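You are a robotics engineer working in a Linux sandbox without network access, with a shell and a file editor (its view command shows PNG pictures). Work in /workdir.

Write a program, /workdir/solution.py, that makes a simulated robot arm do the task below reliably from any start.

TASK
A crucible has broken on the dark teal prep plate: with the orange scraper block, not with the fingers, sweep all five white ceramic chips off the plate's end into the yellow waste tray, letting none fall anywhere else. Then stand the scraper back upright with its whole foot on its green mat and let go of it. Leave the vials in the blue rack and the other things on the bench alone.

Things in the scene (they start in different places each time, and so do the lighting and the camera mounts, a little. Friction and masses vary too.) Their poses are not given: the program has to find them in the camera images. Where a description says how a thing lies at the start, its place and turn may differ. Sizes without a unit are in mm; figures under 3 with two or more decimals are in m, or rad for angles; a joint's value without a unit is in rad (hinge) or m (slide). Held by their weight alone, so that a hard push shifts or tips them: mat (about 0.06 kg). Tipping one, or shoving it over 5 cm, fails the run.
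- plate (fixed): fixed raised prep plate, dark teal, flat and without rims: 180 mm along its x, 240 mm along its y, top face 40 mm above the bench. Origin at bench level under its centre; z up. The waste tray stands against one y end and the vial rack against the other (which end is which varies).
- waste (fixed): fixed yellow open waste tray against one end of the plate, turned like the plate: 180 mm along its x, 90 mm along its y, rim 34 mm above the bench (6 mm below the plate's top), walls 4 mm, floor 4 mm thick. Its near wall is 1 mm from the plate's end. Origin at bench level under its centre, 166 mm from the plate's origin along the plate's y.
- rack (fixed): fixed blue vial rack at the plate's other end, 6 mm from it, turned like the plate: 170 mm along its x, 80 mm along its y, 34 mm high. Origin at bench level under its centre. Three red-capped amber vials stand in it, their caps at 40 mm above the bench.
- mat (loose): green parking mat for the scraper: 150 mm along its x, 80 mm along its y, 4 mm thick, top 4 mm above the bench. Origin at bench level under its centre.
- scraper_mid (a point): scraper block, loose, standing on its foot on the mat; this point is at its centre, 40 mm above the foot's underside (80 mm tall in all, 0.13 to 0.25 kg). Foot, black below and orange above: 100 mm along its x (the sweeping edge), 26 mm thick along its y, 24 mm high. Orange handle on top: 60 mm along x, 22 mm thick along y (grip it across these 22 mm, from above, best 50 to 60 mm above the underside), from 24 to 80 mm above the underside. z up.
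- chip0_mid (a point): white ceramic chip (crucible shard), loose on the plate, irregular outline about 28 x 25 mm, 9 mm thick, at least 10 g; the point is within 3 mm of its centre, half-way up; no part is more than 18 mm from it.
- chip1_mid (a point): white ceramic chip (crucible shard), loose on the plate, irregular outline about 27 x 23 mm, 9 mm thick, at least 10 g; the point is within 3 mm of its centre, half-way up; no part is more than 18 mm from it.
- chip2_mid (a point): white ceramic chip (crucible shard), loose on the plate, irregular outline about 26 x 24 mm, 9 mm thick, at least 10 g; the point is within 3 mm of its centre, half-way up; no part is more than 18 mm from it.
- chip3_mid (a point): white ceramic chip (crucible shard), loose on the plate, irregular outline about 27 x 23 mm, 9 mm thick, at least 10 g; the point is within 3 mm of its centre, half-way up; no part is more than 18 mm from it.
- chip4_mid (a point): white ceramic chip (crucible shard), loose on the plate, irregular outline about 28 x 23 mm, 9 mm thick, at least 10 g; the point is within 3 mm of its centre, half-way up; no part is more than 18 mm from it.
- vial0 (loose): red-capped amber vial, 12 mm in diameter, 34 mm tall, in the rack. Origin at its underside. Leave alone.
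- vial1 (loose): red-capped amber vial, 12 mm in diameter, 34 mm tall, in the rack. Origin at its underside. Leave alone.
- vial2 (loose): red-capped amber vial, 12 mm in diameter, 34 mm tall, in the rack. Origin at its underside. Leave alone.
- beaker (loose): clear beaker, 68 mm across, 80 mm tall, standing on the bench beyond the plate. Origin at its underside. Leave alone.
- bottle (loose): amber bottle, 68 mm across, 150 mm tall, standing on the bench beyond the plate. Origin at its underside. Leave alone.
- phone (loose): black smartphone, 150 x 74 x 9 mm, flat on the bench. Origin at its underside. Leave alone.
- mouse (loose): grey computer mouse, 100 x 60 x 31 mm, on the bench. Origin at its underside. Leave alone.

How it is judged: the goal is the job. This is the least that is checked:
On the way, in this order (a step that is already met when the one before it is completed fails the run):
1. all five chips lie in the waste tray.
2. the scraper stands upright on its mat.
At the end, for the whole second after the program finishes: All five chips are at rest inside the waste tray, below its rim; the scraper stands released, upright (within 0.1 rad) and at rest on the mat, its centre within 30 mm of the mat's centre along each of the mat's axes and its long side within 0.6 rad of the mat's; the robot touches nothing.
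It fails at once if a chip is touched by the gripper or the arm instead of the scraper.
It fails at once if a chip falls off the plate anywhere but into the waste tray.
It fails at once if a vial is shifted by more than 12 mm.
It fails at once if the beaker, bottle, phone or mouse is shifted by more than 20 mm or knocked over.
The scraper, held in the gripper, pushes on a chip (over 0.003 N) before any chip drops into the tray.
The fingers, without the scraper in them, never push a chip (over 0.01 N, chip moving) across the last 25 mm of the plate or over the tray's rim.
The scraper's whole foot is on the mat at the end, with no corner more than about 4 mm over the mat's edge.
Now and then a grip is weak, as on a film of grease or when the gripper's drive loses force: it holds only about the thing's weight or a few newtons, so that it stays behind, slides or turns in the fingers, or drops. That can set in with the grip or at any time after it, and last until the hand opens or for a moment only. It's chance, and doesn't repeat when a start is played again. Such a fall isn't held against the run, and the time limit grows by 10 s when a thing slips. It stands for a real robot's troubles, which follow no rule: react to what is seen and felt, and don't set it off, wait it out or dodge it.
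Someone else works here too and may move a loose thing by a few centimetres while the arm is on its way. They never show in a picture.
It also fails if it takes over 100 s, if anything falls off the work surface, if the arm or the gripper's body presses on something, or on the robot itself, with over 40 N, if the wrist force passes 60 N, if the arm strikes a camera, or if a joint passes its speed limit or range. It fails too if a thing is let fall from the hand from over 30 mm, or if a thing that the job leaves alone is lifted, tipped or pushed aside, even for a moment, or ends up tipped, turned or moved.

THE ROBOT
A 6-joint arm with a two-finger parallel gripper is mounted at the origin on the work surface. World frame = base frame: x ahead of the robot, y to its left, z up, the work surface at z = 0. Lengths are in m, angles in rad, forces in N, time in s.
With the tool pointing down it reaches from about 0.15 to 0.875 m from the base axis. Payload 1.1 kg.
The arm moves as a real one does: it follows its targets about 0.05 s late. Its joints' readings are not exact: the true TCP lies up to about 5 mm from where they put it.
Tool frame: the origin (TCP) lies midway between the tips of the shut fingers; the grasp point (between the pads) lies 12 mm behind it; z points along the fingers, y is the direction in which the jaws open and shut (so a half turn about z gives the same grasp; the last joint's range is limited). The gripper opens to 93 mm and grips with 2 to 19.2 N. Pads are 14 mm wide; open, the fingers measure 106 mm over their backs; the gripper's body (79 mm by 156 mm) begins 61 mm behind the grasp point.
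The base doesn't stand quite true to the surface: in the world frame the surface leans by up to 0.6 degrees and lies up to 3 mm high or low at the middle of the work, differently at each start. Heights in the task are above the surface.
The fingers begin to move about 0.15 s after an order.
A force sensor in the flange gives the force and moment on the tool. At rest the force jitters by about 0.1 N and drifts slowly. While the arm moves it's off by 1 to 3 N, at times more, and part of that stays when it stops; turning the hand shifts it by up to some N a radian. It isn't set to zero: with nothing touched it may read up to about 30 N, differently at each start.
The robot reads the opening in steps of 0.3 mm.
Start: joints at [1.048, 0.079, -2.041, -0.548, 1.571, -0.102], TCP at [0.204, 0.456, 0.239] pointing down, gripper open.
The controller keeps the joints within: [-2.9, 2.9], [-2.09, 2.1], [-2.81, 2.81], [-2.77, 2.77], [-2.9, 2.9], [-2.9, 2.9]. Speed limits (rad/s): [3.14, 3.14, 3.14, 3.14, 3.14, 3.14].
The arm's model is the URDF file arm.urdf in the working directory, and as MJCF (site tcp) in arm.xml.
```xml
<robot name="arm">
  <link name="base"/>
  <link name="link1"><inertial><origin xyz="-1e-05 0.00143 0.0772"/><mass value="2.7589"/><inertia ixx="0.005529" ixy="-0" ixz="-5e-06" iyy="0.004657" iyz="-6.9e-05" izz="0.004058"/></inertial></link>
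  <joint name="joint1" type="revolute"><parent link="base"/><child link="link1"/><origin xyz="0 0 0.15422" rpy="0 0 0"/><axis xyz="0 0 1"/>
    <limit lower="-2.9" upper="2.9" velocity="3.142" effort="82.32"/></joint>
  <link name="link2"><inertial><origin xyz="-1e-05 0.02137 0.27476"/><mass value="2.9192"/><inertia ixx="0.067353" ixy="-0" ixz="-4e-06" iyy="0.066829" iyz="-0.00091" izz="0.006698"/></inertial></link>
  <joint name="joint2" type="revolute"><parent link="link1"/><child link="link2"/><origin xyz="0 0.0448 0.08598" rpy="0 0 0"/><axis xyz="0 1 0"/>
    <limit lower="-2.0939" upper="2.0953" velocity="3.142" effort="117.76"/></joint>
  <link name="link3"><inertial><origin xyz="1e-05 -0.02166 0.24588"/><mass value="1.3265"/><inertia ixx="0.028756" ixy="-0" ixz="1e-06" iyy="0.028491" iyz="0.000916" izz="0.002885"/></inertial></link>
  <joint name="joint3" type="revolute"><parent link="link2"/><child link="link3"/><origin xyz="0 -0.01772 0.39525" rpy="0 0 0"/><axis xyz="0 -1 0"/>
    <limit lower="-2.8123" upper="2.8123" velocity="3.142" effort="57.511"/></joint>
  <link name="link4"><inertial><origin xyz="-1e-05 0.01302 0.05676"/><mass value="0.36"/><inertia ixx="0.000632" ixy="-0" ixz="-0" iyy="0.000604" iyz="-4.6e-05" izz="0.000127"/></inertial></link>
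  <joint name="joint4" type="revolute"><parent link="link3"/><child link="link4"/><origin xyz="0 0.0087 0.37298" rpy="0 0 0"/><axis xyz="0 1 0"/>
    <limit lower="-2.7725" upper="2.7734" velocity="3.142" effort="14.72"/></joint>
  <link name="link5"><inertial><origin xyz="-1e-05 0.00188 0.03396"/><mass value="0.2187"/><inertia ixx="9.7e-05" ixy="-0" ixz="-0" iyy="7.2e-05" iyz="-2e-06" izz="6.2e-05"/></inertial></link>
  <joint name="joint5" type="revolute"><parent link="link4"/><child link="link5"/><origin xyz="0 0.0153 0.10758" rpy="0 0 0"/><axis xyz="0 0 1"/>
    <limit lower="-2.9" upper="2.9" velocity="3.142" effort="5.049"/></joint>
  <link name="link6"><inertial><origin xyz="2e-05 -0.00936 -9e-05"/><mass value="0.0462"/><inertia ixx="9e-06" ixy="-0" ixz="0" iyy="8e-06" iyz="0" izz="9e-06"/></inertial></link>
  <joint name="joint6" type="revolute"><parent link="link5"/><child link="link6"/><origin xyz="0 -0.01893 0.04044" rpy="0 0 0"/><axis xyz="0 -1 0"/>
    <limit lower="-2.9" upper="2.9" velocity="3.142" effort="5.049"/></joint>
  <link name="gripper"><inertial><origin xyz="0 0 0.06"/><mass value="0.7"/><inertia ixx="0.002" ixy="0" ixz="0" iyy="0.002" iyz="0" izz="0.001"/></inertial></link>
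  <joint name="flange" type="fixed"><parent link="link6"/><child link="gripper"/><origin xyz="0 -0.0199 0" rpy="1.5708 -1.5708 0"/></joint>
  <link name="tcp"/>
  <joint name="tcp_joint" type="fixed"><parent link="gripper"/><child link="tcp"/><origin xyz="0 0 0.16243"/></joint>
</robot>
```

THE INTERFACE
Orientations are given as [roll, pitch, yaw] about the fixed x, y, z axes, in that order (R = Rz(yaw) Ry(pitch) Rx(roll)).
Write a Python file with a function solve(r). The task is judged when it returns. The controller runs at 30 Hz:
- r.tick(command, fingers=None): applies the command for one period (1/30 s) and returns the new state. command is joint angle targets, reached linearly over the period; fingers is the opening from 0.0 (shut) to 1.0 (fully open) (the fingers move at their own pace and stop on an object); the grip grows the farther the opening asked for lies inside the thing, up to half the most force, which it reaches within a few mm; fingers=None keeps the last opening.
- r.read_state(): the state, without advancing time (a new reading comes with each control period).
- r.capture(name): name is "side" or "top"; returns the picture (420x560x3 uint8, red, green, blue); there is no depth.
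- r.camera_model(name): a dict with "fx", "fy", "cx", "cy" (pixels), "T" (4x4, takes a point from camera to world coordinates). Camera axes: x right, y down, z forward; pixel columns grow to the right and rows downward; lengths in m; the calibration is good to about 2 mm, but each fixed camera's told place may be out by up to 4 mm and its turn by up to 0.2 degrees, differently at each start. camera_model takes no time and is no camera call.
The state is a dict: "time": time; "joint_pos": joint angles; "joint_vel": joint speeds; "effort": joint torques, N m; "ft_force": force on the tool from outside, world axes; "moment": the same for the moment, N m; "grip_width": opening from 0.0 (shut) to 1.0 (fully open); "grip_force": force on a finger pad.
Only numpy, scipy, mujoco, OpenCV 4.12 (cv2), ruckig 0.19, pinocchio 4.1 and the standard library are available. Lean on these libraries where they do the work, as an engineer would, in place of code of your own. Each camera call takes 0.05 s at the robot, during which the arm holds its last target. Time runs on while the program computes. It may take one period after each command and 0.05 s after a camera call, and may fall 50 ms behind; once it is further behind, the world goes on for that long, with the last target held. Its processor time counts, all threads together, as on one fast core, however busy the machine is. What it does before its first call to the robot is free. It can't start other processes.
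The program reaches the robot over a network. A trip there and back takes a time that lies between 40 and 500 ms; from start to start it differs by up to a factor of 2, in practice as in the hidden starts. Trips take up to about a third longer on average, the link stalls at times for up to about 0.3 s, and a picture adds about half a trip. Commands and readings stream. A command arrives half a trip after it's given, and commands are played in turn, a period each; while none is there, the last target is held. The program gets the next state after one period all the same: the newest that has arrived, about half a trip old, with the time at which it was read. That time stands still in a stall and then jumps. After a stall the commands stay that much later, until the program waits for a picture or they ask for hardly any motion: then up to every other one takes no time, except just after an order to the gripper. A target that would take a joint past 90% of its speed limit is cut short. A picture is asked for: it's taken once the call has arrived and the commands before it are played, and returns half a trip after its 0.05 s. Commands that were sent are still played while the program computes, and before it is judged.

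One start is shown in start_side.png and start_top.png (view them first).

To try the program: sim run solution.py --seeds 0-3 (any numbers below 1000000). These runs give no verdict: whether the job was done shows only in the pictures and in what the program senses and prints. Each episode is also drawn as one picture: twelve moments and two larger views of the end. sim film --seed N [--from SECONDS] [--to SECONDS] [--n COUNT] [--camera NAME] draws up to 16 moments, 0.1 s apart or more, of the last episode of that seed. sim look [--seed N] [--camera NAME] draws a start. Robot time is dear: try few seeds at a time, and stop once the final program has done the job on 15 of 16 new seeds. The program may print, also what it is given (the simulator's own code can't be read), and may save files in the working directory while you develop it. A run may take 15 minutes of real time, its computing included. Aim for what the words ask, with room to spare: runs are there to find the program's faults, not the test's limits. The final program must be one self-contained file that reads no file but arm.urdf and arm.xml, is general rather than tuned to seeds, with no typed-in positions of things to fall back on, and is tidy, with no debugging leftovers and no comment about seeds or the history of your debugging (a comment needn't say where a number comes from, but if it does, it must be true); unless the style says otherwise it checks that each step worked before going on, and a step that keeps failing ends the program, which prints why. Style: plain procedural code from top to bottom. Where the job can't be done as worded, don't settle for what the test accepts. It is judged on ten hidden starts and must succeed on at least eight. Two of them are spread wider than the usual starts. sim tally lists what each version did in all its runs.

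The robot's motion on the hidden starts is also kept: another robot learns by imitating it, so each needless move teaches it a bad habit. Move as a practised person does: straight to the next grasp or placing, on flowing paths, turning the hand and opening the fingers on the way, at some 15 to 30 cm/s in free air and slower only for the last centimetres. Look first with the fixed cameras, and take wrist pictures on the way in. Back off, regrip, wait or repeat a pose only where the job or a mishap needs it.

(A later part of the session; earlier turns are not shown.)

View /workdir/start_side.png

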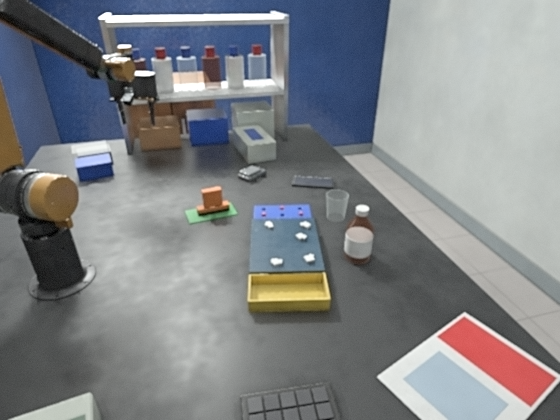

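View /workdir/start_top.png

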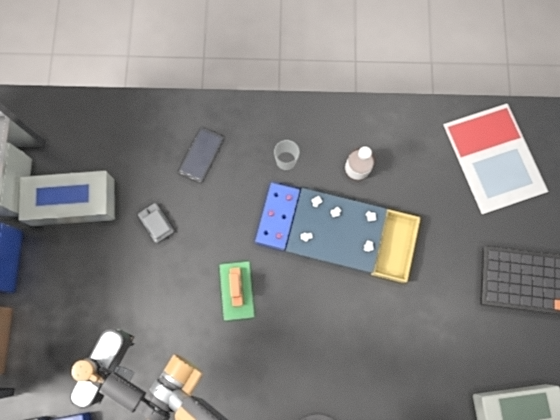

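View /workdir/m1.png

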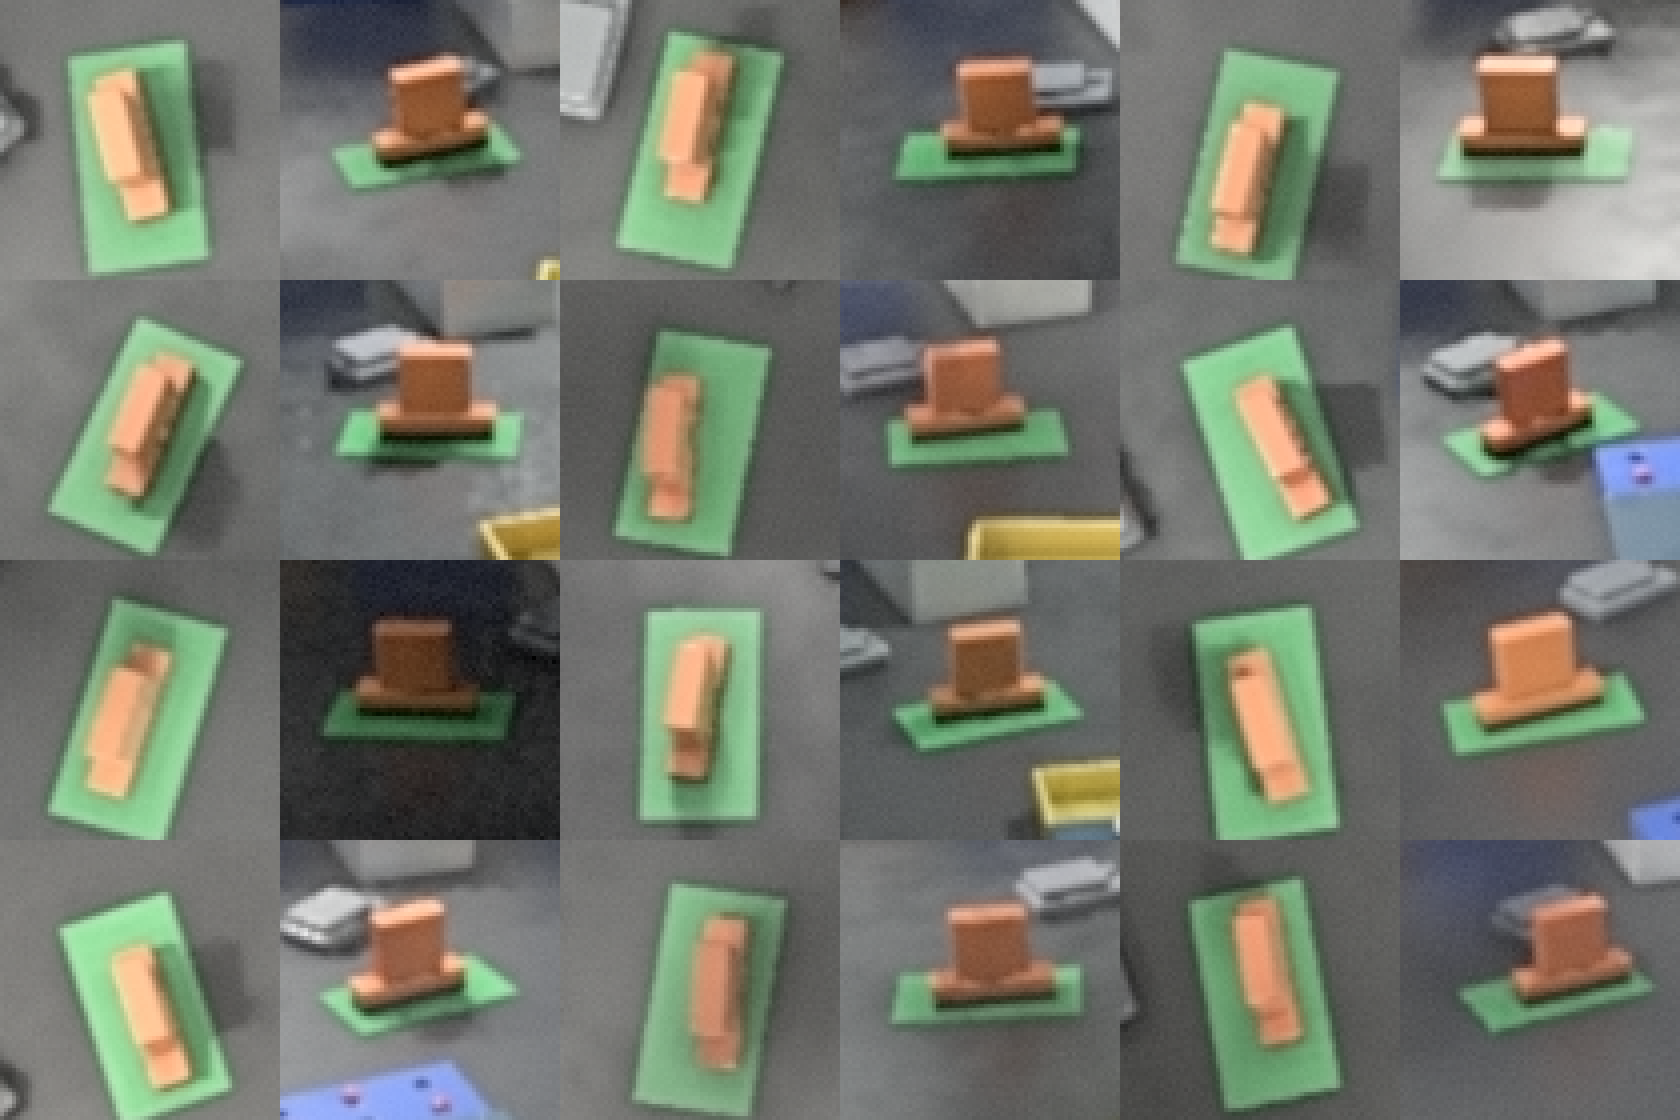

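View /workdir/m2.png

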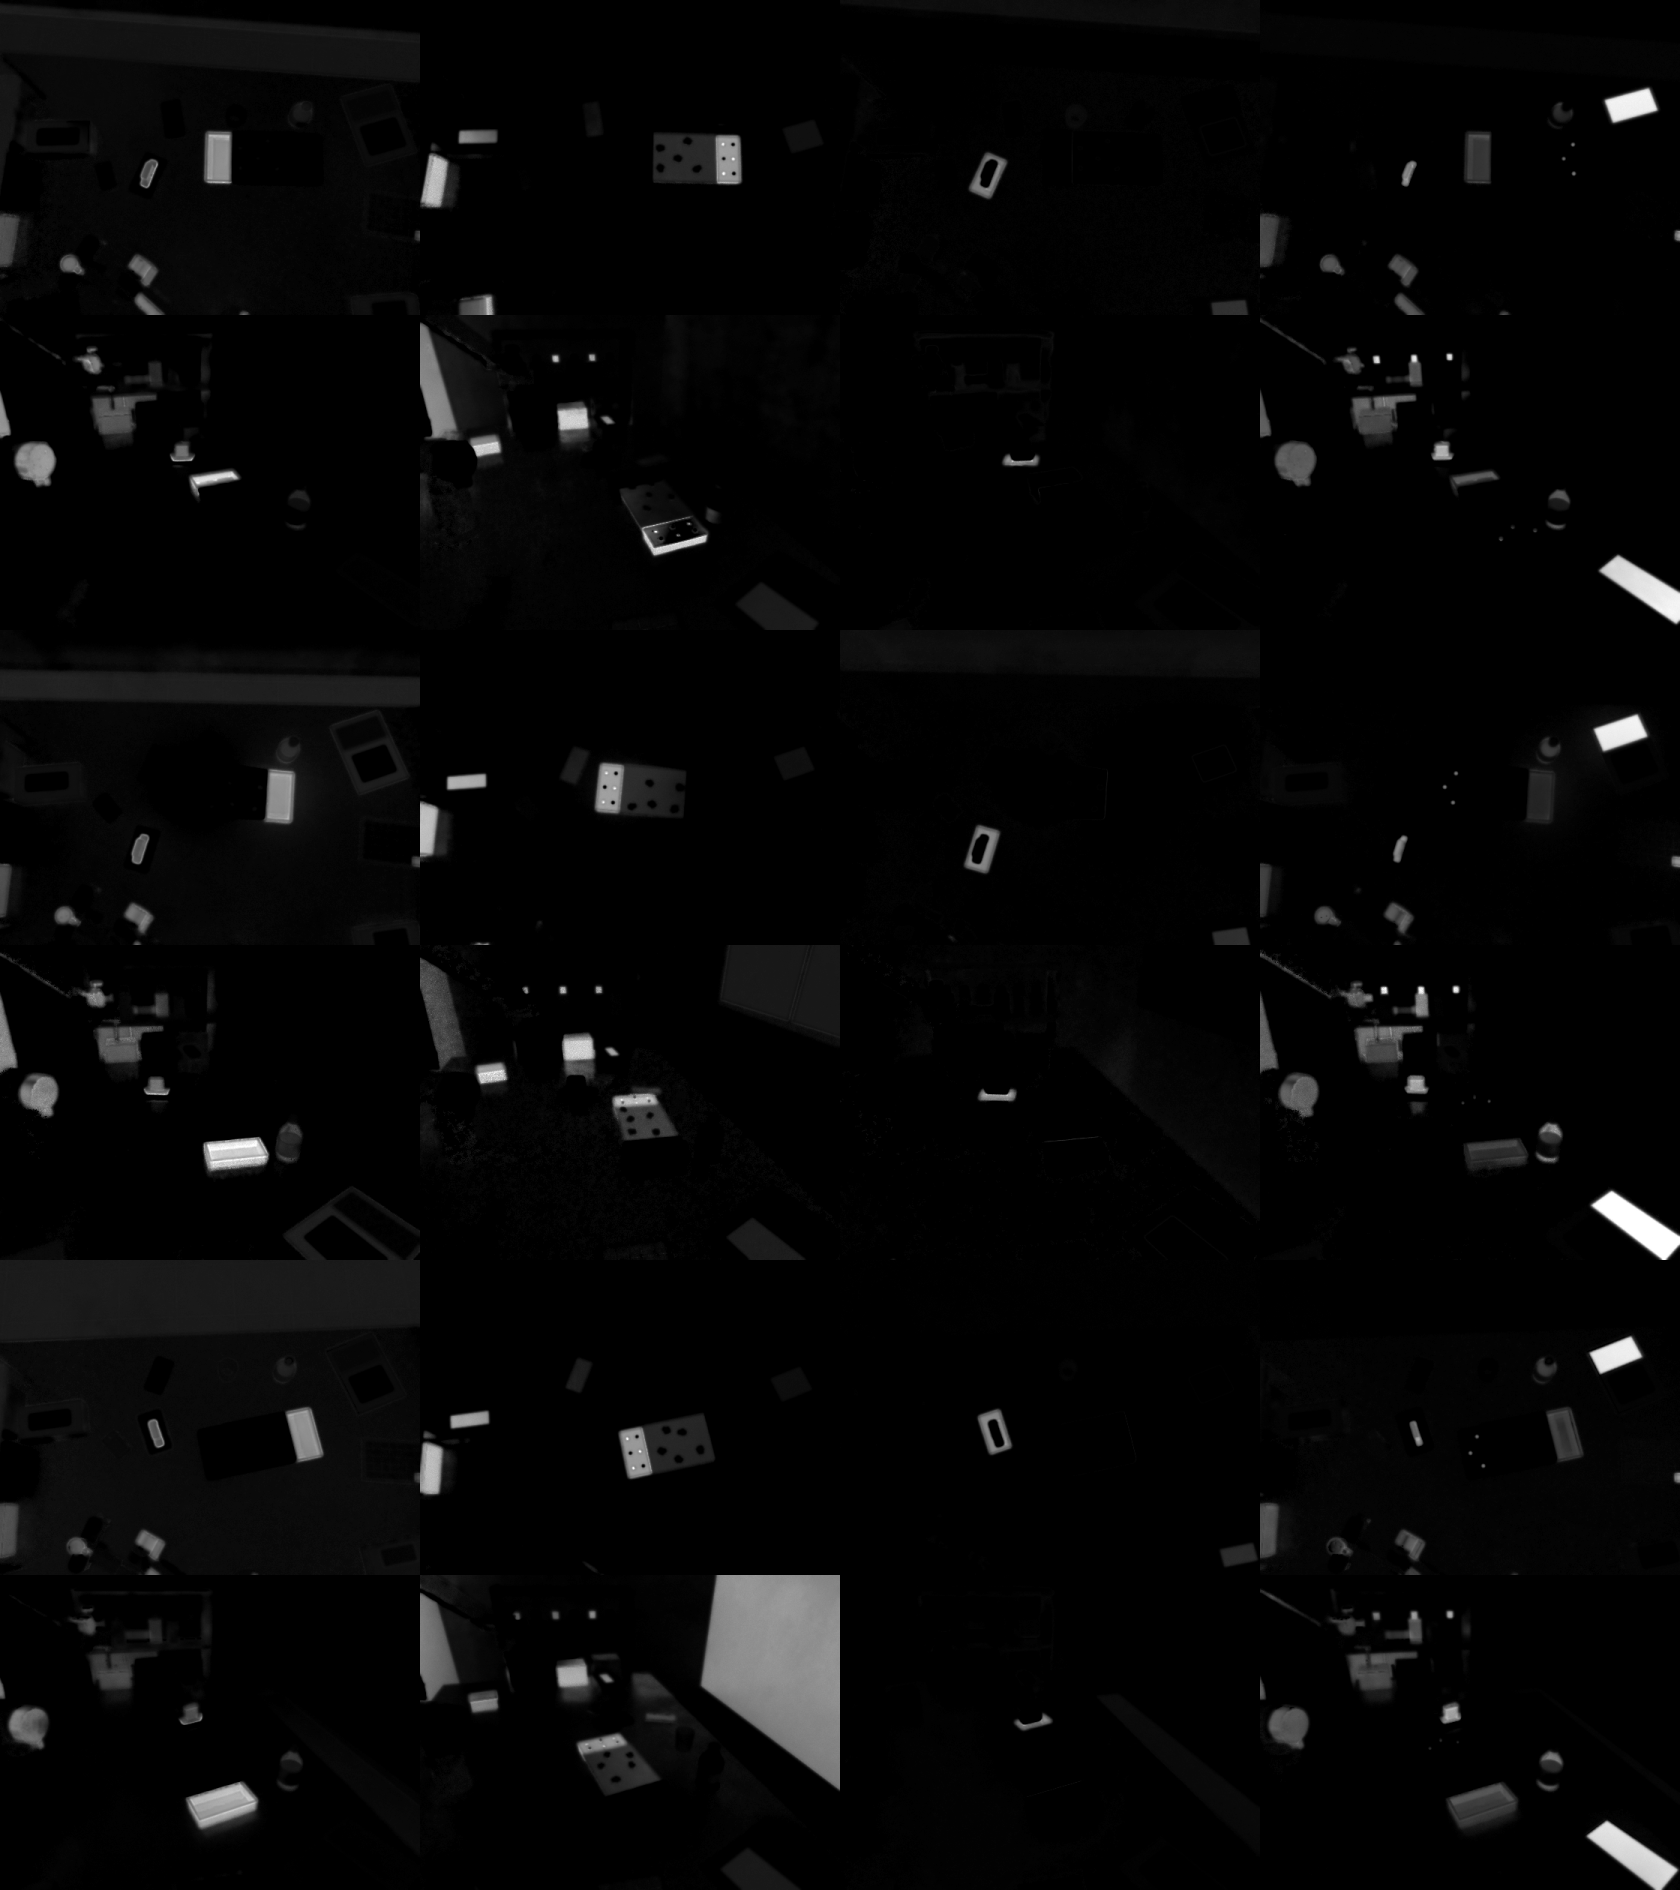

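```bash
cd /workdir; cat > lib.py <<'E'
import itertools
import cv2, mujoco, numpy as np
from scipy.optimize import least_squares
from scipy.spatial.transform import Rotation
cv2.setNumThreads(1)
def box(x,y,z): return np.array(list(itertools.product(x,y,z)),float)
PLATE=box((-.09,.09),(-.12,.12),(0,.04))
TRAY=box((-.09,.09),(.121,.211),(0,.034))
RACK=box((-.085,.085),(-.206,-.126),(0,.034))
MAT=box((-.075,.075),(-.04,.04),(0,.004))
HANDLE=box((-.03,.03),(-.011,.011),(.024,.08))
FOOT=box((-.05,.05),(-.013,.013),(0,.024))
FOOTO=box((-.05,.05),(-.013,.013),(.012,.024))
def frame(x,y,z,yaw,pitch=0.,roll=0.):
    T=np.eye(4);T[:3,:3]=Rotation.from_euler('xyz',[roll,pitch,yaw]).as_matrix();T[:3,3]=x,y,z;return T
def apply(T,p): return np.asarray(p)@T[:3,:3].T+T[:3,3]
def project(c,p):
    q=(np.asarray(p)-c['T'][:3,3])@c['T'][:3,:3]
    return q[...,:2]/q[...,2:]*(c['fx'],c['fy'])+(c['cx'],c['cy'])
def back(c,px,z):
    px=np.asarray(px,float)
    d=np.concatenate([(px-(c['cx'],c['cy']))/(c['fx'],c['fy']),np.ones(px.shape[:-1]+(1,))],-1)@c['T'][:3,:3].T
    return c['T'][:3,3]+d*(z-c['T'][2,3])/d[...,2:]
def colour(im,name):
    f=im.astype(np.float32);R,G,B=f[...,0],f[...,1],f[...,2];V=np.maximum(np.maximum(R,G),B)+20
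    m={'yellow':lambda:(G-B-np.abs(R-G)-.03*V)/.2,'blue':lambda:(B-G-.13*V)/.15,'green':lambda:(G-np.maximum(R,B))/.22,'orange':lambda:(R-G-.35*np.abs(G-B))/.2}[name]()
    return np.clip(m/V,0,1)
def cover(c,pts,pix):
    h=cv2.convexHull(project(c,pts).astype(np.float32))[:,0].astype(float)
    e=np.roll(h,-1,0)-h;n=np.stack([e[:,1],-e[:,0]],1)/(np.linalg.norm(e,axis=1)[:,None]+1e-9)
    d=(n@pix.T-(n*h).sum(1)[:,None]).max(0)
    return np.clip(.5-d/2,0,1)
def window(c,pts,m):
    uv=project(c,pts);lo=np.maximum(uv.min(0)-m,0).astype(int);hi=np.minimum(uv.max(0)+m,(559,419)).astype(int)
    u,v=np.meshgrid(np.arange(lo[0],hi[0]+1),np.arange(lo[1],hi[1]+1));return np.stack([u.ravel(),v.ravel()],1)
def blobs(c,m,z):
    n,l,st,ce=cv2.connectedComponentsWithStats((m>.5).astype(np.uint8));out=[]
    for k in range(1,n):
        if st[k,4]<20: continue
        v,u=np.nonzero(l==k);p=back(c,np.stack([u,v],1),z)[:,:2]
        (x,y),(w,h),a=cv2.minAreaRect(p.astype(np.float32)*1000)
        a=np.radians(a)+(np.pi/2 if h>w else 0)
        out.append((x/1000,y/1000,(a+np.pi/2)%np.pi-np.pi/2,max(w,h)/1000,min(w,h)/1000))
    return np.array(out)
def fit(c,im,col,parts,place,x0,hide=()):
    pix=window(c,np.vstack([apply(place(x0),p) for p in parts]),6);m=colour(im[pix[:,1],pix[:,0]],col)
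    w=np.ones(len(pix))
    for h in hide: w*=cover(c,h,pix)==0
    pix=pix[w>0];m=m[w>0]
    def res(x):
        T=place(x0+x);return np.max([cover(c,apply(T,p),pix) for p in parts],0)-m
    s=least_squares(res,np.zeros(len(x0)),diff_step=None,jac=lambda x:np.stack([(res(x+e*3e-4)-res(x-e*3e-4))/6e-4 for e in np.eye(len(x))],1),max_nfev=15,xtol=1e-3,ftol=1e-3)
    return x0+s.x,2*s.cost/m.sum()
def scene(d):
    c,im=d['top_m'],d['top']
    b=blobs(c,colour(im,'yellow'),.034);t=b[np.argmin(np.abs(b[:,3:]-(.18,.09)).sum(1))]
    b=blobs(c,colour(im,'blue'),.034);k=b[np.argmin(np.abs(b[:,3:]-(.17,.08)).sum(1)+abs(np.linalg.norm(b[:,:2]-t[:2],axis=1)-.332))]
    pl=lambda x:frame(x[0],x[1],0,x[2])
    v=t[:2]-k[:2];x0=np.r_[(t[:2]+k[:2])/2,np.arctan2(v[1],v[0])-np.pi/2]
    a,e1=fit(c,im,'yellow',[TRAY],pl,x0);b_,e2=fit(c,im,'blue',[RACK],pl,x0)
    ta=apply(pl(a),[0,.166,0]);ra=apply(pl(b_),[0,-.166,0]);v=ta-ra
    st=np.r_[(ta+ra)[:2]/2,np.arctan2(v[1],v[0])-np.pi/2]
    b=blobs(c,colour(im,'green'),.004);m=b[np.argmin(np.abs(b[:,3:]-(.15,.08)).sum(1))]
    b=blobs(c,colour(im,'orange'),.05);s=b[np.argmin(np.linalg.norm(b[:,:2]-m[:2],axis=1))]
    ps=lambda x:frame(x[0],x[1],.004,x[2])
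    s,e3=fit(c,im,'orange',[HANDLE,FOOTO],ps,s[:3])
    m,e4=fit(c,im,'green',[MAT],pl,m[:3],[apply(ps(s),p) for p in(HANDLE,FOOT)])
    return st,m,s,np.linalg.norm(v),(e1,e2,e3,e4)
E
cat > t2.py <<'E'
from lib import *
import pickle,time
np.set_printoptions(precision=4,suppress=True,linewidth=200)
cr=[]
for i in range(12):
    d=pickle.load(open(f'data/s{i}.pkl','rb'));t=time.time()
    st,m,s,L,e=scene(d);t=time.time()-t
    c,im=d['side_m'],d['side']
    pl=lambda x:frame(x[0],x[1],0,x[2]);ps=lambda x:frame(x[0],x[1],.004,x[2])
    s2,e2=fit(c,im,'orange',[HANDLE,FOOTO],ps,s)
    m2,e3=fit(c,im,'green',[MAT],pl,m,[apply(ps(s2),p) for p in(HANDLE,FOOT)]+[apply(pl(st),p) for p in(PLATE,RACK,TRAY)])
    t2,e4=fit(c,im,'yellow',[TRAY],lambda x:pl(np.r_[x,st[2]]),st[:2],[apply(pl(st),PLATE)] if np.cos(st[2])>0 else [])
    print(i,st,m,s,round(L,4),np.round(e,2),round(t,3),'| side-top scr',s2-s,'mat',m2-m,'tray',t2-st[:2],np.round([e2,e3,e4],2))
    c,im=d['top_m'],d['top']
    g=np.stack(np.meshgrid(np.arange(-.22,.22,.001),np.arange(-.11,.11,.001)),-1);P=apply(pl(st),np.dstack([g[...,1],g[...,0],g[...,0]*0+.04]))
    o=[cv2.remap(d[k],project(d[k+'_m'],P).astype(np.float32),None,cv2.INTER_LINEAR) for k in('top','side')]
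    for a in o: cv2.rectangle(a,(100,20),(340,200),(255,0,0),1)
    cr.append(np.vstack(o)[...,::-1])
cv2.imwrite('m1.png',np.vstack([np.hstack(cr[i:i+4]) for i in range(0,12,4)]))
E
OMP_NUM_THREADS=1 python t2.py
```

View /workdir/m1.png

```text
0 [ 0.5397 -0.1015 -0.2922] [0.4669 0.3984 0.1254] [0.4711 0.3978 0.317 ] 0.3343 [0.07 0.02 0.36 0.11] 0.058 | side-top scr [-0.0026  0.0158 -0.0157] mat [-0.0038  0.0007 -0.0624] tray [-0.001   0.0115] [0.11 0.05 0.03]
1 [ 0.5877 -0.1162  0.2787] [ 0.4113  0.4031 -0.235 ] [ 0.4259  0.3998 -0.1961] 0.3375 [0.1  0.02 0.2  0.12] 0.038 | side-top scr [ 0.0045 -0.0016 -0.133 ] mat [ 0.0033 -0.0213 -0.0881] tray [-0.0004 -0.0003] [0.08 0.08 0.06]
2 [ 0.5922 -0.2009 -0.2401] [ 0.4397  0.2878 -0.2742] [ 0.4293  0.2924 -0.2687] 0.3347 [0.06 0.01 0.14 0.1 ] 0.039 | side-top scr [-0.0045  0.0006 -0.0234] mat [-0.0046  0.     -0.0003] tray [-0.0003 -0.0008] [0.09 0.08 0.07]
3 [ 0.6063 -0.0656  0.0594] [ 0.5151  0.3593 -0.3222] [ 0.5193  0.3541 -0.2433] 0.3342 [0.14 0.02 0.21 0.11] 0.037 | side-top scr [-0.0015 -0.0101 -0.0325] mat [-0.0044 -0.0172  0.0166] tray [ 0.0006 -0.0113] [0.08 0.07 0.05]
4 [ 0.5227 -0.0905 -0.2426] [ 0.5235  0.3271 -0.1201] [0.516 0.341 0.071] 0.3359 [0.09 0.02 0.15 0.11] 0.047 | side-top scr [0.0014 0.0116 0.0334] mat [0.0004 0.0015 0.0128] tray [0.0054 0.0087] [0.1  0.06 0.04]
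5 [ 0.5955  0.0144 -3.2801] [0.5167 0.3334 0.2603] [0.5102 0.3201 0.4219] 0.3359 [0.05 0.05 0.14 0.11] 0.036 | side-top scr [0.0007 0.0078 0.0523] mat [0.0005 0.0055 0.0504] tray [ 0.0027 -0.0004] [0.08 0.1  0.05]
6 [ 0.607   0.0119 -3.2193] [ 0.3921  0.3469 -0.2516] [ 0.3912  0.3502 -0.2709] 0.3366 [0.05 0.05 0.31 0.13] 0.036 | side-top scr [ 0.0032  0.0263 -0.0959] mat [0.002  0.0026 0.0005] tray [0.0015 0.0087] [0.08 0.1  0.09]
7 [ 0.635  -0.0479 -0.1556] [0.5877 0.3463 0.0855] [0.5883 0.3461 0.0329] 0.3337 [0.04 0.05 0.44 0.1 ] 0.041 | side-top scr [ 0.0005  0.0199 -0.0727] mat [-0.0031 -0.0013 -0.0272] tray [0.0028 0.0199] [0.06 0.09 0.04]
8 [ 0.545  -0.1166 -2.9699] [0.3787 0.2925 0.0791] [0.376  0.2896 0.2586] 0.3362 [0.04 0.06 0.14 0.14] 0.049 | side-top scr [0.0004 0.0001 0.0375] mat [-0.0012 -0.0138 -0.0068] tray [-0.0061 -0.0008] [0.11 0.08 0.1 ]
9 [ 0.5183 -0.0709 -2.9817] [0.5833 0.323  0.296 ] [0.5709 0.3141 0.3335] 0.3365 [0.18 0.03 0.36 0.13] 0.039 | side-top scr [-0.0092  0.0025 -0.0277] mat [-0.0086 -0.0054 -0.0421] tray [-0.0047  0.0071] [0.09 0.07 0.05]
10 [ 0.4784 -0.1629 -0.2084] [ 0.3728  0.3372 -0.1175] [ 0.3759  0.325  -0.0033] 0.3367 [0.11 0.02 0.12 0.09] 0.03 | side-top scr [-0.0007  0.0207  0.0537] mat [-0.0009  0.0105 -0.0112] tray [0.0055 0.0258] [0.07 0.09 0.06]
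11 [ 0.5984 -0.1325 -3.4313] [0.4525 0.359  0.26  ] [0.4676 0.3547 0.2933] 0.3356 [0.06 0.09 0.1  0.13] 0.054 | side-top scr [ 0.0067  0.0032 -0.0432] mat [ 0.0054 -0.0067 -0.0244] tray [ 0.0042 -0.0007] [0.09 0.06 0.15]
```

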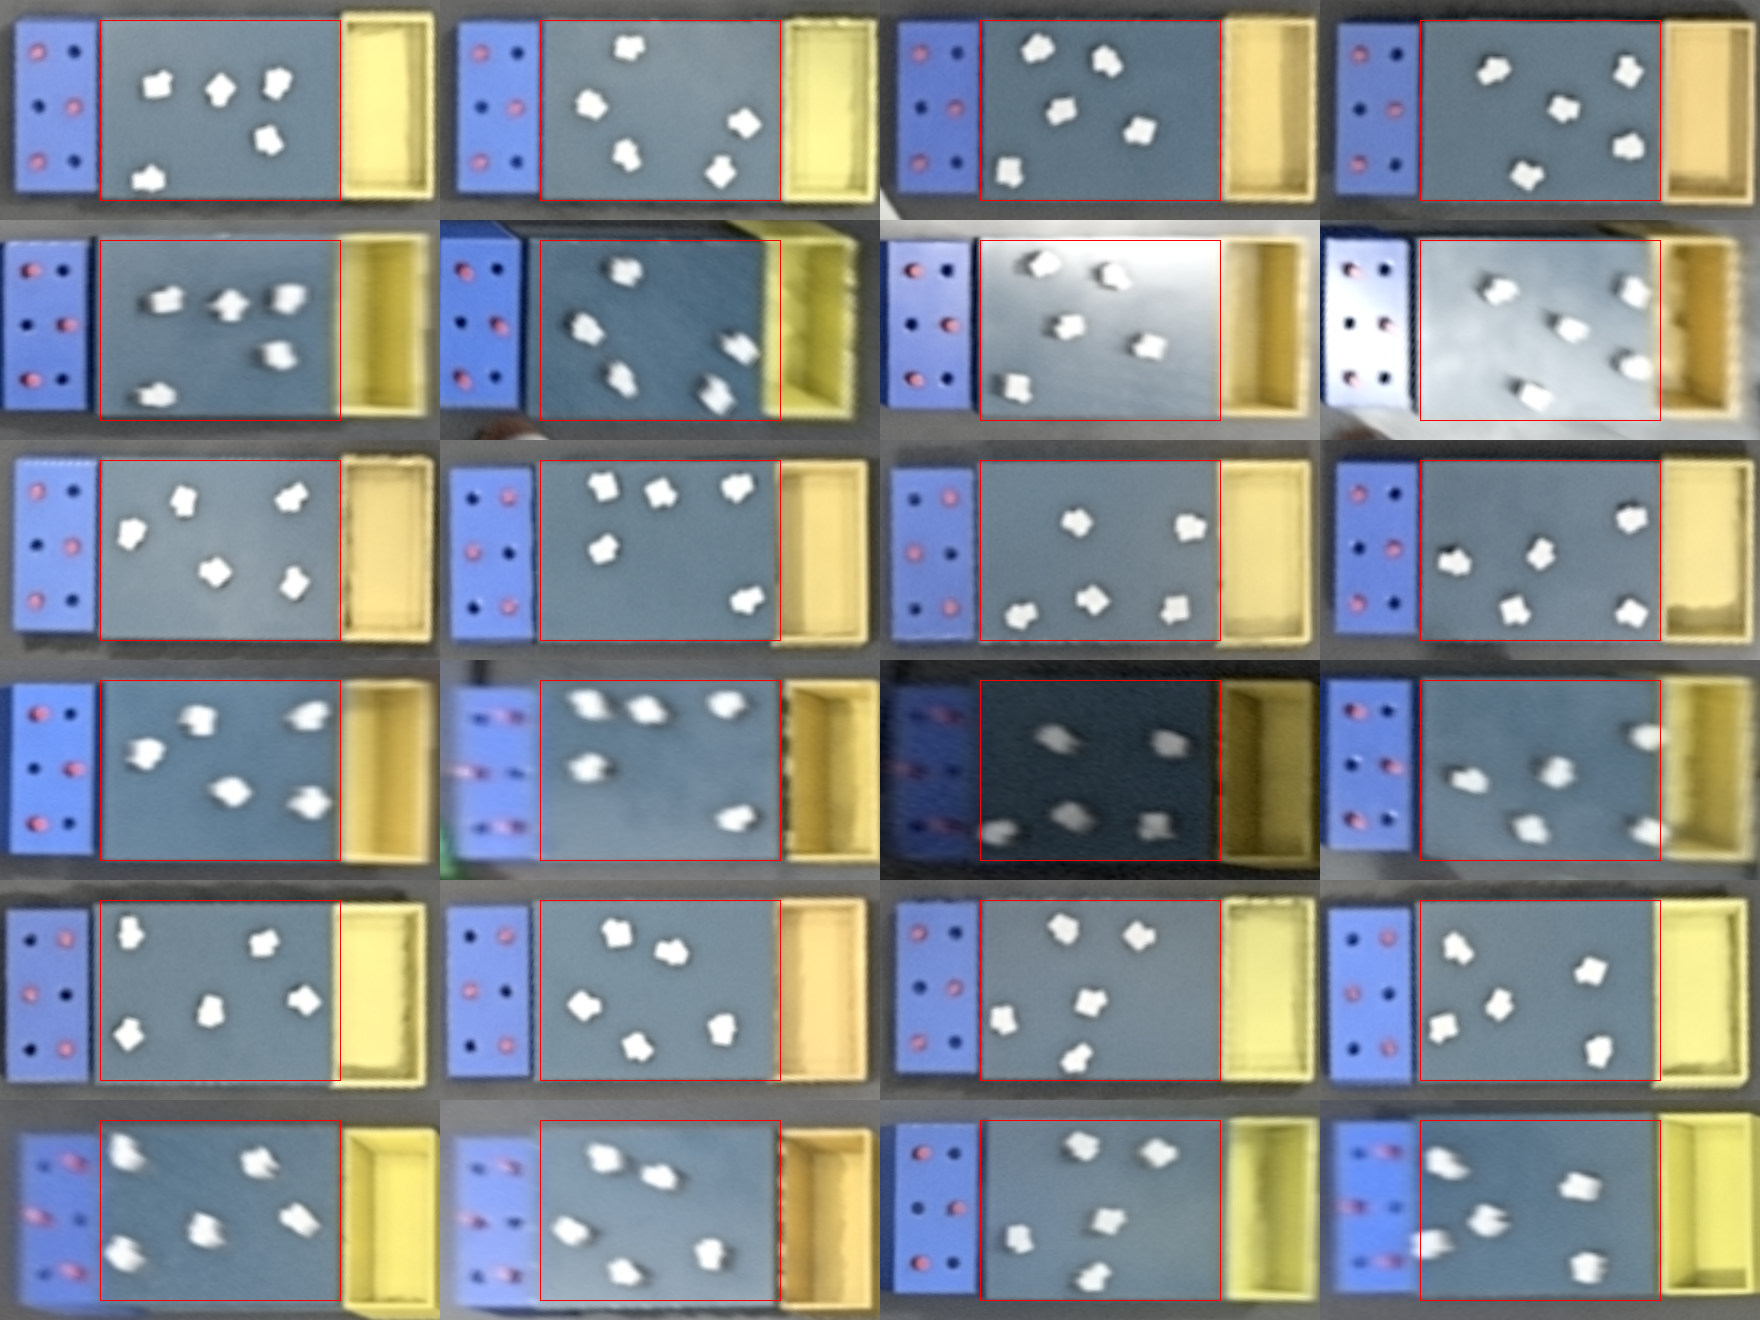

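```bash
cd /workdir; cat lib.py > exp.py; cat >> exp.py <<'E'
import pickle
from scipy.ndimage import uniform_filter1d
M=mujoco.MjModel.from_xml_path('arm.xml');D=mujoco.MjData(M)
def fk(q):
    D.qpos[:]=q;mujoco.mj_kinematics(M,D);R=D.site_xmat[0].reshape(3,3).copy();return D.site_xpos[0]-.012*R[:,2],R
def ik(p,q):
    R=frame(0,0,0,p[3],p[4],np.pi)[:3,:3];J=np.zeros((6,6));q=q.copy()
    for _ in range(3):
        x,Rc=fk(q);mujoco.mj_comPos(M,D);mujoco.mj_jacSite(M,D,J[:3],J[3:],0)
        q+=np.linalg.solve(J,np.r_[p[:3]+.012*R[:,2]-D.site_xpos[0],Rotation.from_matrix(R@Rc.T).as_rotvec()])
    return q
def solve(r):
    log=[];pics=[];S={}
    s=r.read_state();S['q']=s['joint_pos'].copy();x,R=fk(S['q']);S['p']=np.r_[x,np.arctan2(R[1,0],R[0,0]),0];print(S['p'])
    def tick(p,f=None,tag=''):
        S['p']=np.array(p);S['q']=ik(S['p'],S['q']);s=r.tick(S['q'],f);log.append((tag,S['p'],fk(s['joint_pos'])[0],s));return s
    def move(way,f=None,tag='',guard=None):
        P=np.array([S['p']]+[w[0] for w in way]);d=np.diff(P,axis=0)
        t=np.r_[0,np.cumsum(np.maximum(np.linalg.norm(d[:,:3],axis=1)/[w[1] for w in way],abs(d[:,3])/1.2))]
        tt=np.arange(-7,t[-1]*30+8)/30;X=np.stack([np.interp(tt,t,c) for c in P.T],1)
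        for n in(9,5):X=uniform_filter1d(X,n,axis=0,mode='nearest')
        for p in X[1:]:
            s=tick(p,f,tag)
            if guard and guard(s):return
    def look(tag):
        d={'tag':tag}
        for c in('top','side'):d[c]=r.capture(c);d[c+'_m']=r.camera_model(c)
        d['s']=r.read_state();d['p']=S['p'];pics.append(d);return d
    def wait(n,f=None,tag='wait'):
        for _ in range(n):s=tick(S['p'],f,tag)
        return s
    d=look('start');st,m,sc,_,_=scene(d)
    near=lambda a,b:a+np.pi*np.round((b-a)/np.pi)
    yaw=near(sc[2],S['p'][3])
    move([(np.r_[sc[:2],.135,yaw,0],.25)],.75,'app');look('pre')
    move([(np.r_[sc[:2],.059,yaw,0],.12)],None,'down');wait(25,0.,'close');look('grasp')
    T=frame(st[0],st[1],0,st[2]);y2=near(st[2],yaw)
    at=lambda x,y,z:np.r_[apply(T,[x,y,z+.055]),y2,0]
    move([(np.r_[sc[:2],.12,yaw,0],.2),(at(-.035,-.105,.065),.25)],None,'carry');look('hover')
    move([(at(-.035,-.105,.05),.1)],None,'low');s=wait(10);f0=s['ft_force'][2]
    move([(at(-.035,-.105,.028),.01)],None,'touch',lambda s:s['ft_force'][2]-f0>3)
    s=wait(20,None,'pressed');look('touch');z=fk(s['joint_pos'])[0][2]-.055+.0035
    move([(at(-.035,-.105,z),.03),(at(-.03,.113,z),.13)],None,'sweep');look('end')
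    move([(at(-.03,.105,z+.025),.1),(at(.035,-.105,z+.025),.25)],None,'back');look('hover2')
    move([(at(.035,-.105,z),.08),(at(.03,.113,z),.13)],None,'sweep2');look('end2')
    move([(at(.03,.105,z+.025),.1),(np.r_[m[:2],.12,near(m[2],yaw),0],.25),(np.r_[m[:2],.08,near(m[2],yaw),0],.15)],None,'home');look('mat')
    move([(np.r_[m[:2],.066,near(m[2],yaw),0],.1)],None,'low');s=wait(10);f0=s['ft_force'][2]
    move([(np.r_[m[:2],.05,near(m[2],yaw),0],.01)],None,'touch',lambda s:s['ft_force'][2]-f0>3)
    wait(20,.7,'open');move([(S['p']+[0,0,.08,0,0],.2)],None,'up');look('done')
    pickle.dump((log,pics),open(f'data/e_{int(st[0]*100)}.pkl','wb'))
E
sim run exp.py --seeds 0; sim run exp.py --seeds 5; ls data pics
```

```text
seed 0: stopped at 27.41 s: the force at the wrist passed 60 N (27.41 s, 0.05 s of it while the program computed)
  peaks (forces smoothed over 0.04 s; joint_speed as a share of its limit): {'wrist_N': 60.16, 'joint_speed': 0.17}
  printed:
    [0.20392845 0.45586693 0.24976203 1.15001293 0.        ]
seed 0 drawn, picture: /workdir/pics/film_13_0.png
1 run
seed 5: ran (32.56 s)
  peaks (forces smoothed over 0.04 s; joint_speed as a share of its limit): {'wrist_N': 17.72, 'joint_speed': 0.15}
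  printed:
    [0.20414119 0.45625768 0.2501214  1.1500214  0.        ]
seed 5 drawn, picture: /workdir/pics/film_14_5.png
1 run
data:
e_59.pkl
s0.pkl
s1.pkl
s10.pkl
s11.pkl
s2.pkl
s3.pkl
s4.pkl
s5.pkl
s6.pkl
s7.pkl
s8.pkl
s9.pkl

pics:
film_13_0.png
film_14_5.png
look_1.png
look_10.png
look_11.png
look_12.png
look_2.png
look_3.png
look_4.png
look_5.png
look_6.png
look_7.png
look_8.png
look_9.png
```

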